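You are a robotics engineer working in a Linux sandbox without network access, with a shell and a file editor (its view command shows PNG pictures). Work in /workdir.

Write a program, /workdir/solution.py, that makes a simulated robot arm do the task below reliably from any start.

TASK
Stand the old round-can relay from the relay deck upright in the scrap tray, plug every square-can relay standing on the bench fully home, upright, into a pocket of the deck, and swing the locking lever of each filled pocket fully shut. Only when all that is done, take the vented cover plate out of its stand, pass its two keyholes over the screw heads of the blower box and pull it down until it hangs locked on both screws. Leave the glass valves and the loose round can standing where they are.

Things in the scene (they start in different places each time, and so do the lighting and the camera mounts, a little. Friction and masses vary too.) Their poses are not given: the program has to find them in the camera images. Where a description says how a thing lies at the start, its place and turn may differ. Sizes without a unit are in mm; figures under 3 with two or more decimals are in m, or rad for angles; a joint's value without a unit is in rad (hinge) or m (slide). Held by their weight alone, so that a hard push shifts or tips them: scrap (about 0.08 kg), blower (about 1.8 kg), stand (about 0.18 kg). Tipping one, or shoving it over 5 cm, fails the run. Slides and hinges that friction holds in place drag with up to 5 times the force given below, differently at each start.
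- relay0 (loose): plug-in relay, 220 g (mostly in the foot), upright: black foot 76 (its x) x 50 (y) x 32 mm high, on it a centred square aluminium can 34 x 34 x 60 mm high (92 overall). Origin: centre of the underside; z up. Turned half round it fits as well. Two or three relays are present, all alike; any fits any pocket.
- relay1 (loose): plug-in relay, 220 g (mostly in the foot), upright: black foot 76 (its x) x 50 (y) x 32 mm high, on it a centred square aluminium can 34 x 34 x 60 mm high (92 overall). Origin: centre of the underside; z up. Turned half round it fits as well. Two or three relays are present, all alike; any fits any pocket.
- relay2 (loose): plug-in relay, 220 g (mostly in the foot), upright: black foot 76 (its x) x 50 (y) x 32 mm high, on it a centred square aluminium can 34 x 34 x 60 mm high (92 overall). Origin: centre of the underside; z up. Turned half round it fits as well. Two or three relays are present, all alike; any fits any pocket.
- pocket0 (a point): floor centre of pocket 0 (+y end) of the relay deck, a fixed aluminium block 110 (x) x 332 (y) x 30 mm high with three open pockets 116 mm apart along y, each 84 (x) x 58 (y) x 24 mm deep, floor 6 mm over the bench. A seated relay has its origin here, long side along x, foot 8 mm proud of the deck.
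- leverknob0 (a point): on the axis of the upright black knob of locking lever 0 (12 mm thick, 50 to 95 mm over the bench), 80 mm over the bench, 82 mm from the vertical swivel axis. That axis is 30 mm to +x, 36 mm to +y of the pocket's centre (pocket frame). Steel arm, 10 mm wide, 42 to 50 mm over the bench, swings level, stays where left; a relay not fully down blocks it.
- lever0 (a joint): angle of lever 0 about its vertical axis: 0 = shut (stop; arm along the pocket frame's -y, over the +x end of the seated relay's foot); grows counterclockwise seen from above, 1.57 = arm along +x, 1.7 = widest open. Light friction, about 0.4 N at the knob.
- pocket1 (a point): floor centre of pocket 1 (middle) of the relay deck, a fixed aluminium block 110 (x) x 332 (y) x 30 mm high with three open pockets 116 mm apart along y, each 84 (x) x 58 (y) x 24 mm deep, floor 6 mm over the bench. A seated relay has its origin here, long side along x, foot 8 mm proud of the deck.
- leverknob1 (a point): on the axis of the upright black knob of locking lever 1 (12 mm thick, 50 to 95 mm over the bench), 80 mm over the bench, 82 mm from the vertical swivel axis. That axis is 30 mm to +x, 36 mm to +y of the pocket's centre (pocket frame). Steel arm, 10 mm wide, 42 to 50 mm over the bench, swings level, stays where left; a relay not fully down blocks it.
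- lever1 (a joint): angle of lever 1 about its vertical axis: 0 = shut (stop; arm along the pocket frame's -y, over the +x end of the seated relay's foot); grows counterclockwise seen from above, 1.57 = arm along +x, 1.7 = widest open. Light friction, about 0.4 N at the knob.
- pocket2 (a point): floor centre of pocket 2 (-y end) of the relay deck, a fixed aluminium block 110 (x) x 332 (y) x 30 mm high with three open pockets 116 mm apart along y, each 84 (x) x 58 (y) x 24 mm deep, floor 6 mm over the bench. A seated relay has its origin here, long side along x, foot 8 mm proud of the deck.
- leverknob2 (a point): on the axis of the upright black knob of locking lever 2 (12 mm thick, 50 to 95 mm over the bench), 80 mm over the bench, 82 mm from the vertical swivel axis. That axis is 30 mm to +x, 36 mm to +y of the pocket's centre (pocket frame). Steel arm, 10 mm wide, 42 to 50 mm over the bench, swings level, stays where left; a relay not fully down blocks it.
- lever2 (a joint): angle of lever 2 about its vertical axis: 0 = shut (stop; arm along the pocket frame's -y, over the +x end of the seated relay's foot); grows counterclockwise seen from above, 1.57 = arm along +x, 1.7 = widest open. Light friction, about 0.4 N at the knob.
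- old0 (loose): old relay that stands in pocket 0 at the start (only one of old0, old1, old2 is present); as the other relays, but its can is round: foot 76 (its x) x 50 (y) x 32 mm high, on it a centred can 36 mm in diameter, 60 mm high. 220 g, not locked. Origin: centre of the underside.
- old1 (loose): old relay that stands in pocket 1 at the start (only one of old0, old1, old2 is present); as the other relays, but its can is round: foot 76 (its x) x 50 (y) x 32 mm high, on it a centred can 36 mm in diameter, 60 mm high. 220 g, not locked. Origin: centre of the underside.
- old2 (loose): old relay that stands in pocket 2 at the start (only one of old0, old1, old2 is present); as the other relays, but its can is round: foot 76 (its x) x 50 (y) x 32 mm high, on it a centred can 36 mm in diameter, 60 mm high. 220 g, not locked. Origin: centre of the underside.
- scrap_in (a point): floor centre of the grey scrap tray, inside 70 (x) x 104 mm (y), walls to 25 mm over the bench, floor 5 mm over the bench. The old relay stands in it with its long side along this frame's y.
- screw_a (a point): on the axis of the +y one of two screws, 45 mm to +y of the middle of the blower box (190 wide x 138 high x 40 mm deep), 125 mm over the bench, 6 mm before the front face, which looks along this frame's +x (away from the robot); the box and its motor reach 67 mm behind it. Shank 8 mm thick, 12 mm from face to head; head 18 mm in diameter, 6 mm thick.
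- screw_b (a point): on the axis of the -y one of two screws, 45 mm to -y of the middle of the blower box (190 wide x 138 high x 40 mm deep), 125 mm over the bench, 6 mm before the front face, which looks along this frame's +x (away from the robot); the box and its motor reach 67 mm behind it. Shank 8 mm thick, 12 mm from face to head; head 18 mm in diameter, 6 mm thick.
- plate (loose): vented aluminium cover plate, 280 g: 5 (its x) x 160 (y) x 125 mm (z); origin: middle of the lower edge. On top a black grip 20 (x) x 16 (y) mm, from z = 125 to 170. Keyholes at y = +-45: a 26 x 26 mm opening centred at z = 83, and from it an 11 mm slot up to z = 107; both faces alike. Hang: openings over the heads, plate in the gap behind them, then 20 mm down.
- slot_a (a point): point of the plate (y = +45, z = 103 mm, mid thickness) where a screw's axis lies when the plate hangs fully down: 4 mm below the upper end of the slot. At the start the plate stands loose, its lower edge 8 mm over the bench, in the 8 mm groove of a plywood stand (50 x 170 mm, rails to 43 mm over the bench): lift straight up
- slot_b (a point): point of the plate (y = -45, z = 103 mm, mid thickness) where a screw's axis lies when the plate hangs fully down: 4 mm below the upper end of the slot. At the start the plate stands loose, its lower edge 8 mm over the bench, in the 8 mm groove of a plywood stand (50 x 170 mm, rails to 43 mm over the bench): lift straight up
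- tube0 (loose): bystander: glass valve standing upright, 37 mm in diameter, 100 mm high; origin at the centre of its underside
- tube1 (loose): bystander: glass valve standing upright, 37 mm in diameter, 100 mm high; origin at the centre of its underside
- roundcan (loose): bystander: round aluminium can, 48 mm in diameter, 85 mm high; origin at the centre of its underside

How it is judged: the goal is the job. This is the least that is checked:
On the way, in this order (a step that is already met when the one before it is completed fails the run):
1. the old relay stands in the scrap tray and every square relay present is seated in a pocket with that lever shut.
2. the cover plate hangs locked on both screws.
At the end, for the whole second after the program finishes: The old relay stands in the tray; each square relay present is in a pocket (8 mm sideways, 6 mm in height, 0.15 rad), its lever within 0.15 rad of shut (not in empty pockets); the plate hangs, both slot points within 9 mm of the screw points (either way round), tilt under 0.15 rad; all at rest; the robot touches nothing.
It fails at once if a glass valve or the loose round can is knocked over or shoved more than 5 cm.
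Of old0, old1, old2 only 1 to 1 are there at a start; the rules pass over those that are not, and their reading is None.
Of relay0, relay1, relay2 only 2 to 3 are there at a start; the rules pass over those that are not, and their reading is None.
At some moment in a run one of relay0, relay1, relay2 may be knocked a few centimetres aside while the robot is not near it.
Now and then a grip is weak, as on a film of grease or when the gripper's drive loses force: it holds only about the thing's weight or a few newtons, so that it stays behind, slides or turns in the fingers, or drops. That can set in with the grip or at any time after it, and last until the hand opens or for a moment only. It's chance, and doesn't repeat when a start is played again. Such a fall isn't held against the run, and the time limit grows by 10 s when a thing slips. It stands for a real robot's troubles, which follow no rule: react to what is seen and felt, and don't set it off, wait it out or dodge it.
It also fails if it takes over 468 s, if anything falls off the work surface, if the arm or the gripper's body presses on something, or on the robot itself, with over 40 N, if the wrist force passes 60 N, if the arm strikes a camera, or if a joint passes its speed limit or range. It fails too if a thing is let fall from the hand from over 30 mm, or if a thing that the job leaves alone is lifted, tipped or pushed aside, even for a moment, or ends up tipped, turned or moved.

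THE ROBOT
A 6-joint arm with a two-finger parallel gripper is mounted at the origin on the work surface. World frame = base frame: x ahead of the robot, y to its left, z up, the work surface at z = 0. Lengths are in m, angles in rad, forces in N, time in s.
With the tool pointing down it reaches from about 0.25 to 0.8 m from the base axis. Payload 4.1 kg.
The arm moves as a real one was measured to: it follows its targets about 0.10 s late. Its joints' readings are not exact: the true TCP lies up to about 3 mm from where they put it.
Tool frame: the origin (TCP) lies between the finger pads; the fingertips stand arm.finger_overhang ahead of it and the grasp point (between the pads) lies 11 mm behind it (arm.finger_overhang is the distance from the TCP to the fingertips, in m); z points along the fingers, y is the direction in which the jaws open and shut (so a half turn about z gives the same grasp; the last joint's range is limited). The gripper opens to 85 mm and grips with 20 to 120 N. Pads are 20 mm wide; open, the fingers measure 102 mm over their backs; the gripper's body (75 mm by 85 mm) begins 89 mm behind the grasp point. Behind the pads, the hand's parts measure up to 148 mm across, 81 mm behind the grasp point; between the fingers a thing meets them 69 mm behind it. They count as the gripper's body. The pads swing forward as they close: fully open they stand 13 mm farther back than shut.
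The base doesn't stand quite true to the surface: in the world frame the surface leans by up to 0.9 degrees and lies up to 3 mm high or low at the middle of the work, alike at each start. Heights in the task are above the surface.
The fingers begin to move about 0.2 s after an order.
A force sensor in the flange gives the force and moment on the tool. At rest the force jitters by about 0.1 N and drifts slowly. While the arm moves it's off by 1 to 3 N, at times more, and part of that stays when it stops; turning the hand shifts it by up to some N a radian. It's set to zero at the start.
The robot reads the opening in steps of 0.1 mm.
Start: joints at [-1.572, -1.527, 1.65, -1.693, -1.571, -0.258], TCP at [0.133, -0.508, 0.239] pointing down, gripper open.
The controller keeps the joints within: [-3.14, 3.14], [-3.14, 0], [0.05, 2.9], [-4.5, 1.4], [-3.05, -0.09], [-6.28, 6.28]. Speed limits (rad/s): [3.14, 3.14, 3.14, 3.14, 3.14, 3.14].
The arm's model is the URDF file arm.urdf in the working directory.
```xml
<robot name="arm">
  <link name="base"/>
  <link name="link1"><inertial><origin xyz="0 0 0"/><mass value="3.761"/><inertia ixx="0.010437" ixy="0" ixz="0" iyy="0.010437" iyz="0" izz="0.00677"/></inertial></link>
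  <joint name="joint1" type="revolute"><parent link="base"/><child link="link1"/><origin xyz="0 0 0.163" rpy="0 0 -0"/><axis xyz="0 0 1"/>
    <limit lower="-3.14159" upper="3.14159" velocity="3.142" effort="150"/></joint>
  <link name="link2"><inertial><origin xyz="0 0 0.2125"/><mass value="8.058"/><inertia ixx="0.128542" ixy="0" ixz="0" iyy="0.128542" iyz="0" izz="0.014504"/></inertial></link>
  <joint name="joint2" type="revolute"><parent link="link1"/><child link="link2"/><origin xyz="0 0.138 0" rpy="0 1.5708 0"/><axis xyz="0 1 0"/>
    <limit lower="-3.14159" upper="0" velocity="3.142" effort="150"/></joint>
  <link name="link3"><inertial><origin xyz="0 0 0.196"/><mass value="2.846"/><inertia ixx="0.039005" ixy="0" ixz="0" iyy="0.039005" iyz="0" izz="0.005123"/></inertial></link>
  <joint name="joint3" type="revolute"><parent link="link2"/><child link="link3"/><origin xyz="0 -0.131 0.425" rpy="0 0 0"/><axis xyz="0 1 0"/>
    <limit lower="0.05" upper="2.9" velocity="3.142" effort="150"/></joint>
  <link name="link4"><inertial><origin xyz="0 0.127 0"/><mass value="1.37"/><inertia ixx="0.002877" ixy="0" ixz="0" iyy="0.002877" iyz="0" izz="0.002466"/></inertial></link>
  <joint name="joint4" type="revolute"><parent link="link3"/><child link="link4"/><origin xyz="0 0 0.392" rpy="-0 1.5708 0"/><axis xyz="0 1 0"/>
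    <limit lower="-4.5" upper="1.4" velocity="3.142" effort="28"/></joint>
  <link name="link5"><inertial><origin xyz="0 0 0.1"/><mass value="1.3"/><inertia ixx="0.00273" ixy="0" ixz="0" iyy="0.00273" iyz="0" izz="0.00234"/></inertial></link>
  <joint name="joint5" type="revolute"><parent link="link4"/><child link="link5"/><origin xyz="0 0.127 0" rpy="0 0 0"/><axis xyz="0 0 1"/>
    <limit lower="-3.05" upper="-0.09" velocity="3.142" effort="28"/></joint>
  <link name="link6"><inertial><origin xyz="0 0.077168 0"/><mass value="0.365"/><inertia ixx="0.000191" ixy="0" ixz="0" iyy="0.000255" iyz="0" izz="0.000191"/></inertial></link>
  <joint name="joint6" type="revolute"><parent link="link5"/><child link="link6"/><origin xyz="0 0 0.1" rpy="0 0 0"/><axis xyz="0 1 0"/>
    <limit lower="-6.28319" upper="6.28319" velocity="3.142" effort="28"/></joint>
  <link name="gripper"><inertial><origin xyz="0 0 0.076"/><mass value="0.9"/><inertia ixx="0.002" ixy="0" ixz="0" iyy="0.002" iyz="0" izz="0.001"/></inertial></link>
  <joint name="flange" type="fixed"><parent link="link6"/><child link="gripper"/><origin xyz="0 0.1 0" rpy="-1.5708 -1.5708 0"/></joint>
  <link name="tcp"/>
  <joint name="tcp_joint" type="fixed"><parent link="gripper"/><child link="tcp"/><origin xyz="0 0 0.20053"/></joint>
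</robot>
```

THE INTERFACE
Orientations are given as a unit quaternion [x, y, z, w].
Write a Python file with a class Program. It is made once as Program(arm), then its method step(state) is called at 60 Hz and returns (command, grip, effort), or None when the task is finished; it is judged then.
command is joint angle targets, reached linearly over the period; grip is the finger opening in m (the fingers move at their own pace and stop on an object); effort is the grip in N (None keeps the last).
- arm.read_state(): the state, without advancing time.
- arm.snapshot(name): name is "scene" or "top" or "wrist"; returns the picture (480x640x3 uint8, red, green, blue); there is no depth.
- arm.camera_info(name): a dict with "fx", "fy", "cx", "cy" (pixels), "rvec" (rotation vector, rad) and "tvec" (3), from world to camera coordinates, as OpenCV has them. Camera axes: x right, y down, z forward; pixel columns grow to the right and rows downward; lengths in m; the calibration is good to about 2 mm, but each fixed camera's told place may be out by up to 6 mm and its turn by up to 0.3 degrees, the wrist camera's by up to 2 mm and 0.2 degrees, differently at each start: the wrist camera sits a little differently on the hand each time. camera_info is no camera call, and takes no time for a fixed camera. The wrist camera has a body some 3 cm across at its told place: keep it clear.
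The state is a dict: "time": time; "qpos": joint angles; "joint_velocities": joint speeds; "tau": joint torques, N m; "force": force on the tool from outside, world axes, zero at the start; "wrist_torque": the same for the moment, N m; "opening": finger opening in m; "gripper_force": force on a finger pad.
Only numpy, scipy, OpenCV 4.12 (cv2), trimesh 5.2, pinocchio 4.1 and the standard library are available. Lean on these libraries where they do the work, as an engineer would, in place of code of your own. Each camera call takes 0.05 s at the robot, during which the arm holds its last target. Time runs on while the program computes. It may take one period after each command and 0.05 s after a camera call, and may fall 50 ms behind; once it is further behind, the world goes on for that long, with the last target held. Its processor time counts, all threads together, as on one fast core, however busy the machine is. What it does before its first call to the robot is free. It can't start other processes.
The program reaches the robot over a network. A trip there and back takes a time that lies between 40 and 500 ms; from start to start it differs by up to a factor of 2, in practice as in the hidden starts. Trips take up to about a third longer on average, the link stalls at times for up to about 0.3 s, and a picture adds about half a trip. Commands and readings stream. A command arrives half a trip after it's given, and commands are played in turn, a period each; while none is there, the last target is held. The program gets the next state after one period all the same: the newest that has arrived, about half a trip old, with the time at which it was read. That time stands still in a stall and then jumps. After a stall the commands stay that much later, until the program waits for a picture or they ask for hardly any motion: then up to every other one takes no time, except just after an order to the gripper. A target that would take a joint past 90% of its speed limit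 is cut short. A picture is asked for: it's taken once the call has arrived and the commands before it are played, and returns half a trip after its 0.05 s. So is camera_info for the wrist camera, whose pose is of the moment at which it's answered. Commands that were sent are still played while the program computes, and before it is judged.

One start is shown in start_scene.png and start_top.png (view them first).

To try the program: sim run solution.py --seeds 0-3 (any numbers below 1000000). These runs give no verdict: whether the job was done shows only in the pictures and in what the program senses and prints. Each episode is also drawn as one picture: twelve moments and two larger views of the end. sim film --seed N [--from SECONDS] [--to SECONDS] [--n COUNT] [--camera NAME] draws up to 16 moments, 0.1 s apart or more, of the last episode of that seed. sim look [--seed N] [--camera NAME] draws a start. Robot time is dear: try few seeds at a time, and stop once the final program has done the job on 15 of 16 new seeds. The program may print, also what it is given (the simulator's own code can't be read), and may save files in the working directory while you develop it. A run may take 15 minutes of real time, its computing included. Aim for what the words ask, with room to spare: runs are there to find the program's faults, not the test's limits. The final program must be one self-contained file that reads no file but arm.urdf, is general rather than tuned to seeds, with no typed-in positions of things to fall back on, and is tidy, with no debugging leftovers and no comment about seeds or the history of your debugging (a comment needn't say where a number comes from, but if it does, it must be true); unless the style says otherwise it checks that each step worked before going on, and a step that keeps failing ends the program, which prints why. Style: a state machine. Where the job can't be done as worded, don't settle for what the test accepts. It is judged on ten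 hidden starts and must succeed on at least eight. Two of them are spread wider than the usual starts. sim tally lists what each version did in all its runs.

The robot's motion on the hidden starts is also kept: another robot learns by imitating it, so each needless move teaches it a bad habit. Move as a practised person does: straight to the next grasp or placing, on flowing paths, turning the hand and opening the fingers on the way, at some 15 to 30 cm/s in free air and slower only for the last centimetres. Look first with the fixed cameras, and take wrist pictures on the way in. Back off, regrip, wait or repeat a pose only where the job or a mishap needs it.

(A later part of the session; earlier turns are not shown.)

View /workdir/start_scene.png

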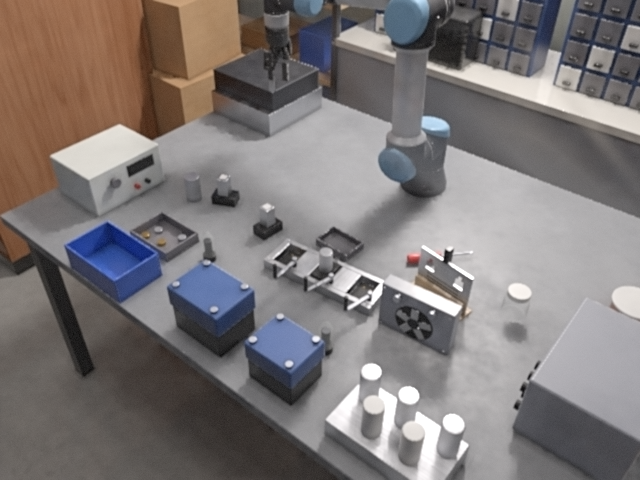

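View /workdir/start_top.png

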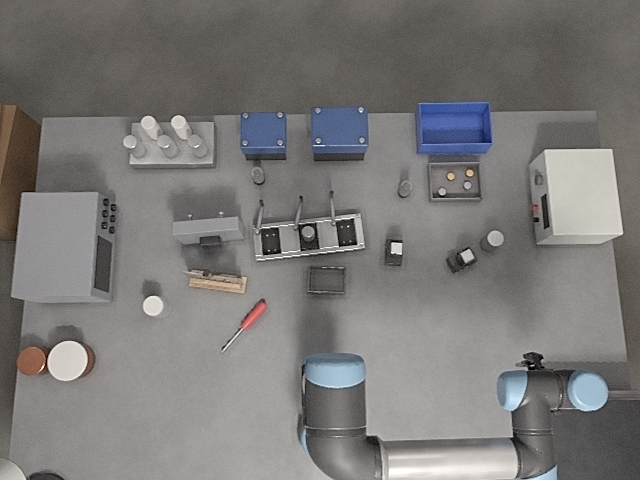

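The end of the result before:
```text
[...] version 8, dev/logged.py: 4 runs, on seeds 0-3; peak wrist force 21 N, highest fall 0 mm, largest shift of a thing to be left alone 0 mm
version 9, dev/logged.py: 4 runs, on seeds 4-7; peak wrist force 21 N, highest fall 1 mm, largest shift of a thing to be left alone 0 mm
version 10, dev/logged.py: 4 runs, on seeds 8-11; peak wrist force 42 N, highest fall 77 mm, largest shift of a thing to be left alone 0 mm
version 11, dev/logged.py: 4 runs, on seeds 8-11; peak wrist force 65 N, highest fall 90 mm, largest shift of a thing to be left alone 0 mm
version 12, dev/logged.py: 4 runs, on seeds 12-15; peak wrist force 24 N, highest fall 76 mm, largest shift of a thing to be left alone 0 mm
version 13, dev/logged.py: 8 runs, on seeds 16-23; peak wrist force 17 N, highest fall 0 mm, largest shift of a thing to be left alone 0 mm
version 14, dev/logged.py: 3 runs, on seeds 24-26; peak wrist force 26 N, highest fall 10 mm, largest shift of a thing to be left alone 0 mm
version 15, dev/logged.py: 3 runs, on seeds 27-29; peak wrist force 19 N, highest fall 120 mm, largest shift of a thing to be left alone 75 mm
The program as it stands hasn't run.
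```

```bash
cd /workdir && sim run solution.py --seeds 100-103
```

```text
seed 100: ran (64.49 s, 3.97 s of it while the program computed)
  peaks (forces smoothed over 0.04 s; joint_speed as a share of its limit): {'wrist_N': 14.28, 'joint_speed': 0.58}
  printed:
    Done.
seed 101: ran (49.58 s, 3.18 s of it while the program computed)
  peaks (forces smoothed over 0.04 s; joint_speed as a share of its limit): {'wrist_N': 14.17, 'joint_speed': 0.58}
  printed:
    Done.
seed 102: ran (53.67 s, 3.43 s of it while the program computed)
  peaks (forces smoothed over 0.04 s; joint_speed as a share of its limit): {'wrist_N': 11.93, 'joint_speed': 0.58}
  printed:
    Done.
seed 103: ran (61.4 s, 3.44 s of it while the program computed)
  peaks (forces smoothed over 0.04 s; joint_speed as a share of its limit): {'wrist_N': 13.29, 'joint_speed': 0.53}
  printed:
    Done.
seed 100 drawn, picture: /workdir/pics/film_68_100.png
seed 101 drawn, picture: /workdir/pics/film_68_101.png
seed 102 drawn, picture: /workdir/pics/film_68_102.png
seed 103 drawn, picture: /workdir/pics/film_68_103.png
4 run
```

View /workdir/pics/film_68_100.png

```bash
cd /workdir && python3 -c "
import cv2
print(cv2.imread('pics/film_68_100.png').shape)"
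```

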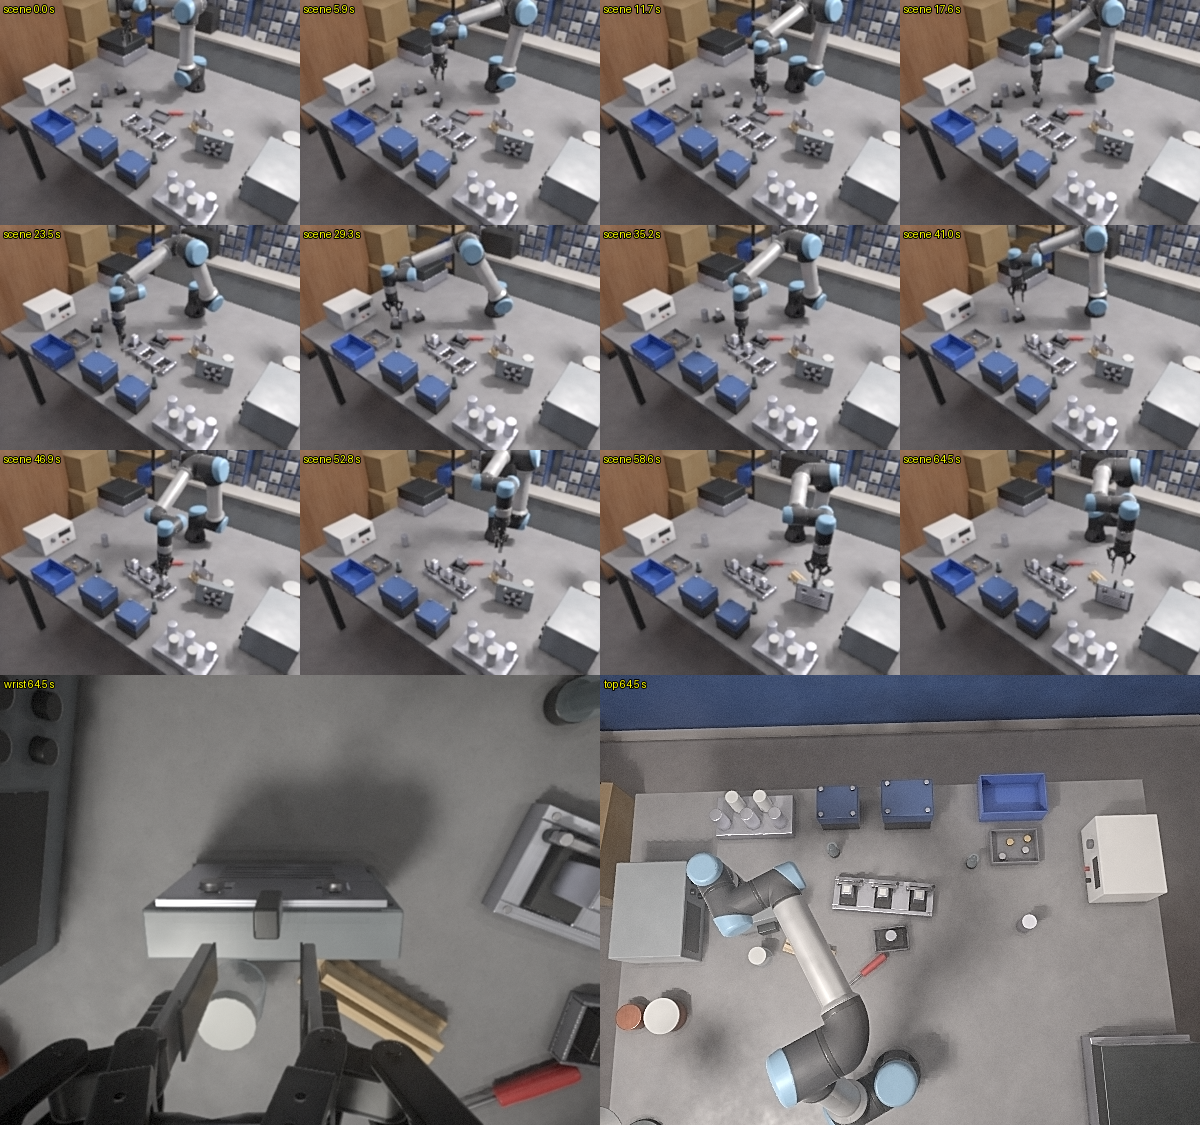

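```text
(1125, 1200, 3)
```

```bash
cd /workdir && cat > dev/ends.py <<'EOF'
import sys,glob,cv2,os,numpy as np
rows=[]
for s in sys.argv[1:]:
    f=max(glob.glob(f'pics/film_*_{s}.png'),key=os.path.getmtime); im=cv2.imread(f)[675:]
    z=cv2.resize(im[130:355,730:1080],(700,450),interpolation=cv2.INTER_CUBIC)
    r=np.hstack([im[:,:600],z]); cv2.putText(r,s,(10,40),0,1,(0,255,255),2); rows.append(r)
cv2.imwrite('looks/ends.png',np.vstack(rows))
EOF
python3 dev/ends.py 101 102 103
```

View /workdir/looks/ends.png

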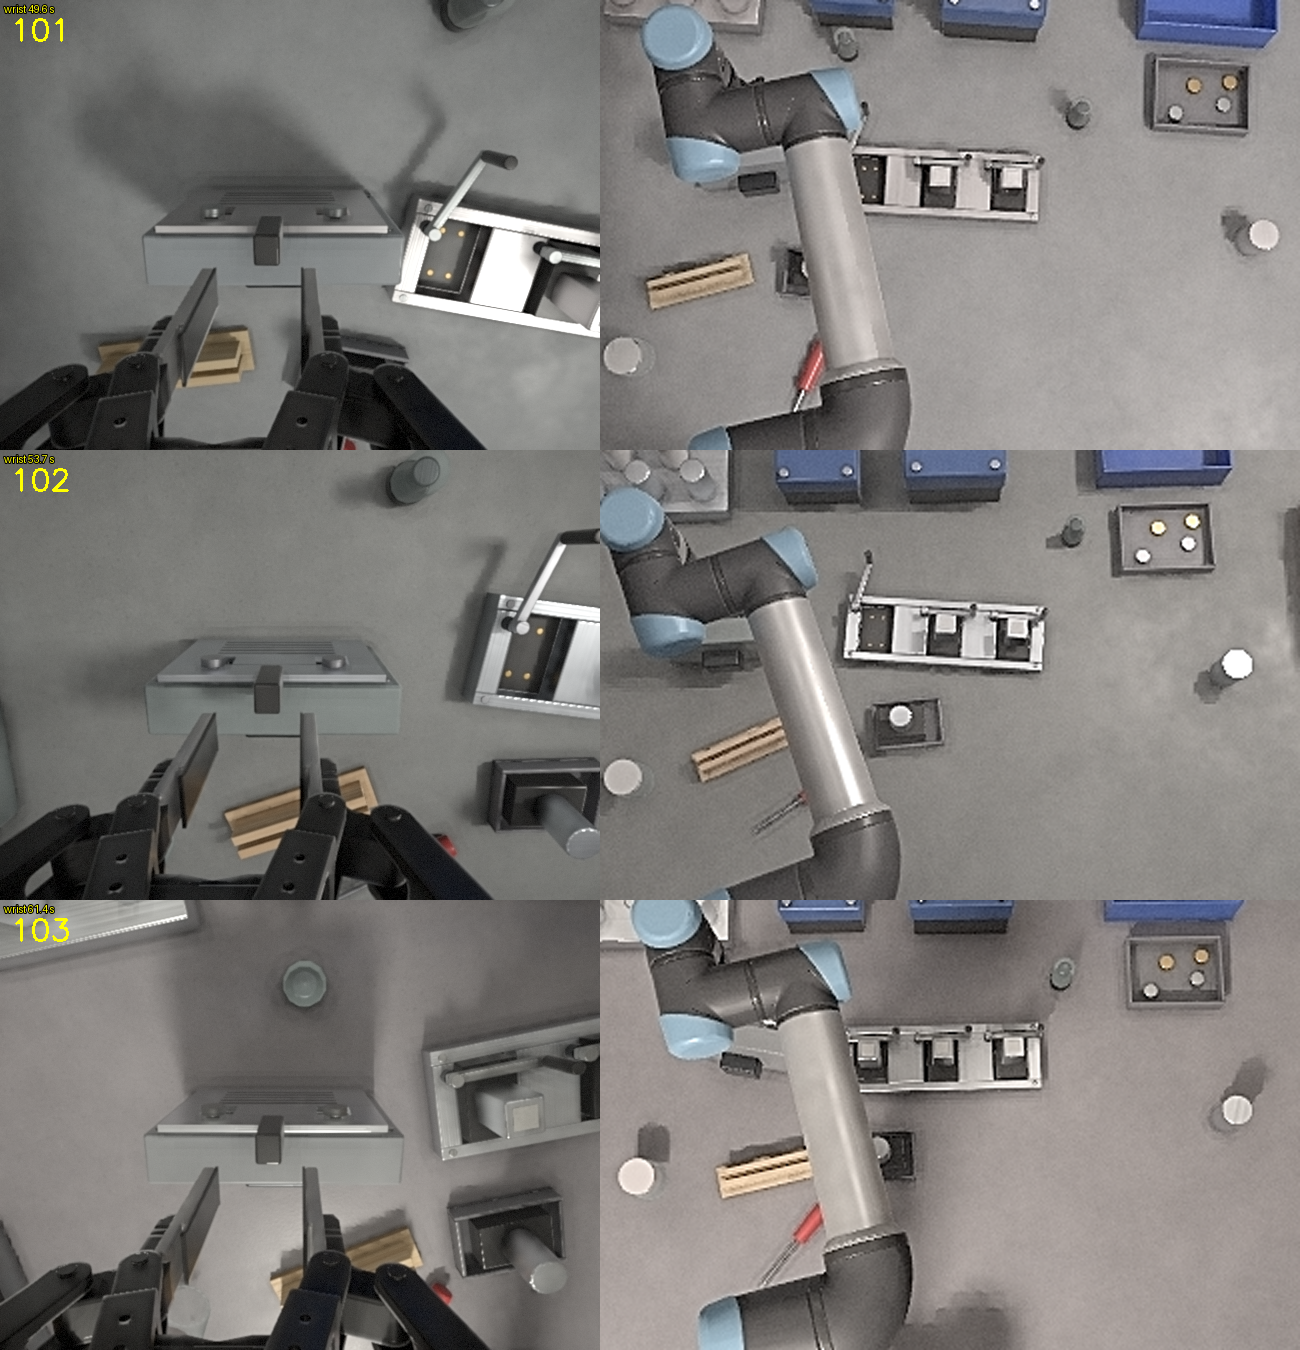

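```bash
cd /workdir && md5sum solution.py && sim tally | tail -2 && sim run solution.py --seeds 104-107 && python3 dev/ends.py 104 105 106 107
```

```text
95390a42a62988e5e79c2cdceaeb6a4c  solution.py
version 15, dev/logged.py: 3 runs, on seeds 27-29; peak wrist force 19 N, highest fall 120 mm, largest shift of a thing to be left alone 75 mm
version 16, solution.py as it stands: 4 runs, on seeds 100-103; peak wrist force 14 N, highest fall 1 mm, largest shift of a thing to be left alone 0 mm
seed 104: ran (49.61 s, 3.01 s of it while the program computed)
  peaks (forces smoothed over 0.04 s; joint_speed as a share of its limit): {'wrist_N': 11.07, 'joint_speed': 0.52}
  printed:
    Done.
seed 105: ran (55.08 s, 3.13 s of it while the program computed)
  peaks (forces smoothed over 0.04 s; joint_speed as a share of its limit): {'wrist_N': 22.8, 'joint_speed': 0.52}
  printed:
    Done.
seed 106: ran (61.95 s, 3.32 s of it while the program computed)
  peaks (forces smoothed over 0.04 s; joint_speed as a share of its limit): {'wrist_N': 10.95, 'joint_speed': 0.52}
  printed:
    Done.
seed 107: ran (65.29 s, 3.35 s of it while the program computed)
  peaks (forces smoothed over 0.04 s; joint_speed as a share of its limit): {'wrist_N': 11.27, 'joint_speed': 0.58}
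  printed:
    9.6 s: the old relay slipped out of the fingers.
    Done.
seed 104 drawn, picture: /workdir/pics/film_72_104.png
seed 105 drawn, picture: /workdir/pics/film_72_105.png
seed 106 drawn, picture: /workdir/pics/film_72_106.png
seed 107 drawn, picture: /workdir/pics/film_72_107.png
4 run
```

View /workdir/looks/ends.png

```bash
cd /workdir && md5sum solution.py && sim tally | tail -1
```

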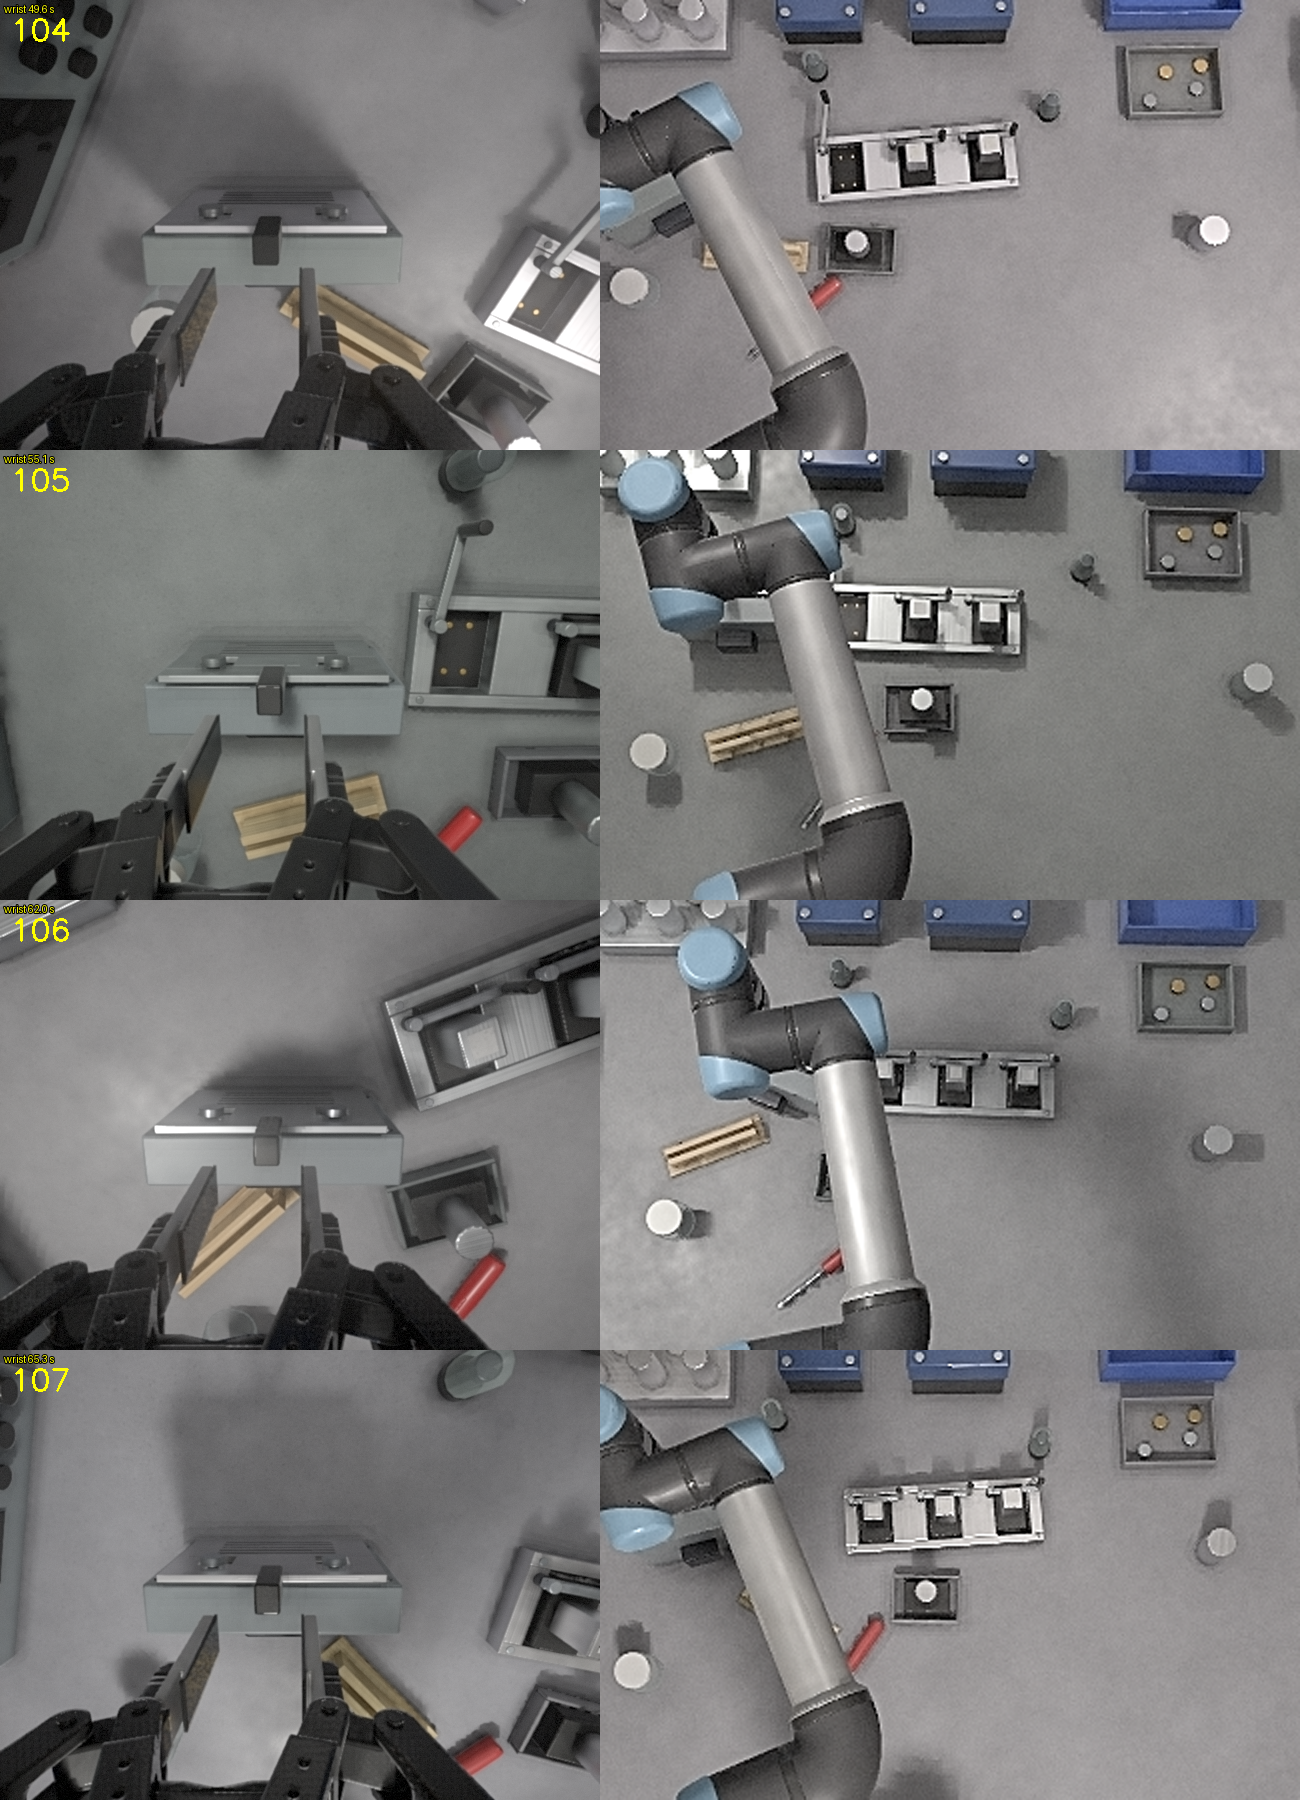

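```text
95390a42a62988e5e79c2cdceaeb6a4c  solution.py
version 16, solution.py as it stands: 8 runs, on seeds 100-107; peak wrist force 23 N, highest fall 1 mm, largest shift of a thing to be left alone 0 mm
```

```bash
cd /workdir && sim run solution.py --seeds 108-111 && python3 dev/ends.py 108 109 110 111; sim tally | tail -1
```

```text
seed 108: ran (69.28 s, 3.57 s of it while the program computed)
  peaks (forces smoothed over 0.04 s; joint_speed as a share of its limit): {'wrist_N': 13.03, 'joint_speed': 0.6}
  printed:
    Done.
seed 109: ran (56.63 s, 3.41 s of it while the program computed)
  peaks (forces smoothed over 0.04 s; joint_speed as a share of its limit): {'wrist_N': 11.78, 'joint_speed': 0.51}
  printed:
    19.3 s: the relay slipped out of the fingers.
    Done.
seed 110: ran (54.6 s, 3.13 s of it while the program computed)
  peaks (forces smoothed over 0.04 s; joint_speed as a share of its limit): {'wrist_N': 16.55, 'joint_speed': 0.62}
  printed:
    Done.
seed 111: ran (55.72 s, 3.31 s of it while the program computed)
  peaks (forces smoothed over 0.04 s; joint_speed as a share of its limit): {'wrist_N': 11.32, 'joint_speed': 0.59}
  printed:
    Done.
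seed 108 drawn, picture: /workdir/pics/film_76_108.png
seed 109 drawn, picture: /workdir/pics/film_76_109.png
seed 110 drawn, picture: /workdir/pics/film_76_110.png
seed 111 drawn, picture: /workdir/pics/film_76_111.png
4 run
version 16, solution.py as it stands: 12 runs, on seeds 100-111; peak wrist force 23 N, highest fall 1 mm, largest shift of a thing to be left alone 9 mm
```

View /workdir/looks/ends.png

```bash
cd /workdir && for s in 108 109 110 111; do sim film --seed $s --n 2 --camera top; done; sim film --help | head -20
```

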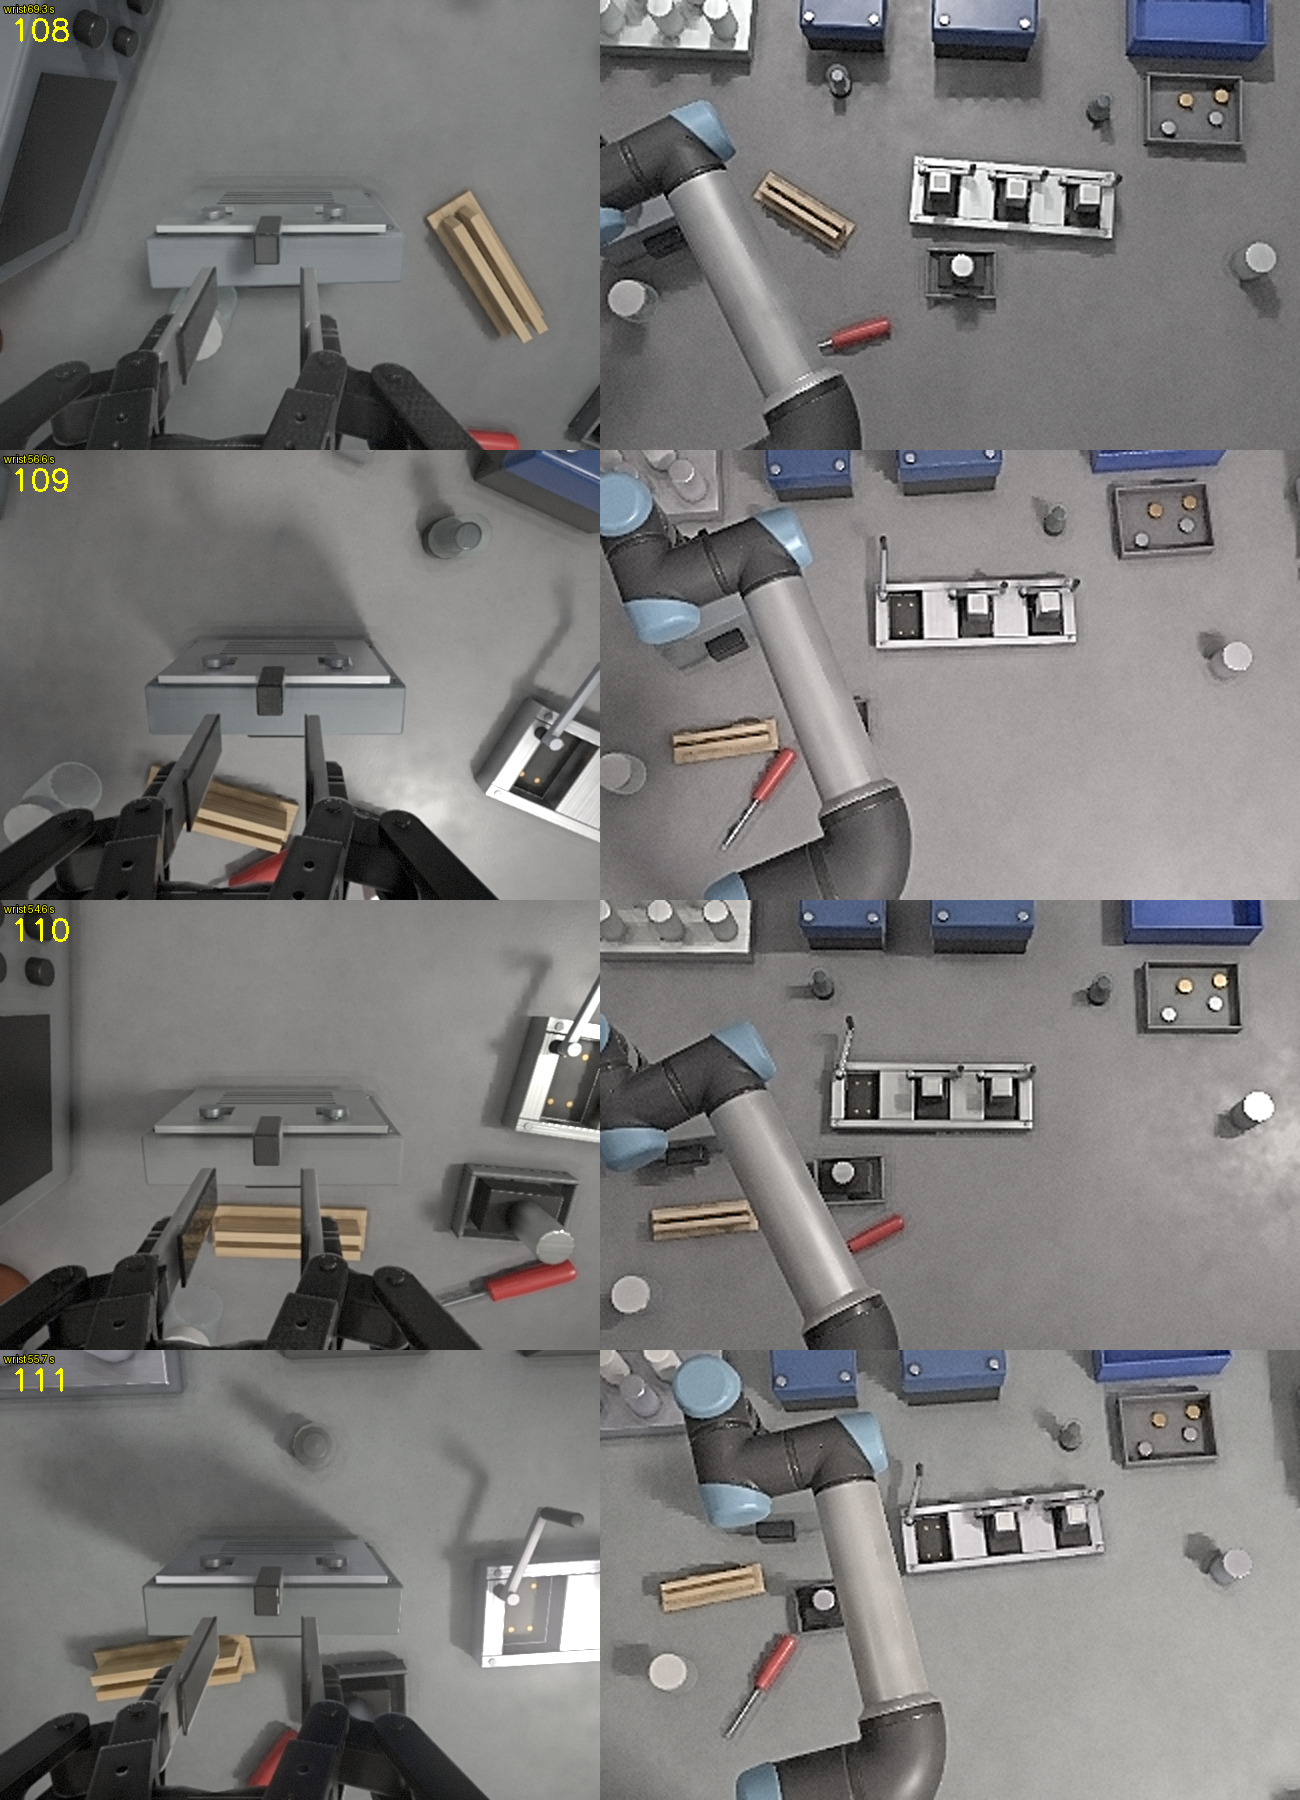

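```text
picture: /workdir/pics/part_2_108.png
picture: /workdir/pics/part_3_109.png
picture: /workdir/pics/part_4_110.png
picture: /workdir/pics/part_5_111.png
usage: sim film [-h] [--seed SEED] [--from START] [--to STOP] [--n N]
                [--camera CAMERA]

options:
  -h, --help       show this help message and exit
  --seed SEED
  --from START
  --to STOP
  --n N
  --camera CAMERA
```

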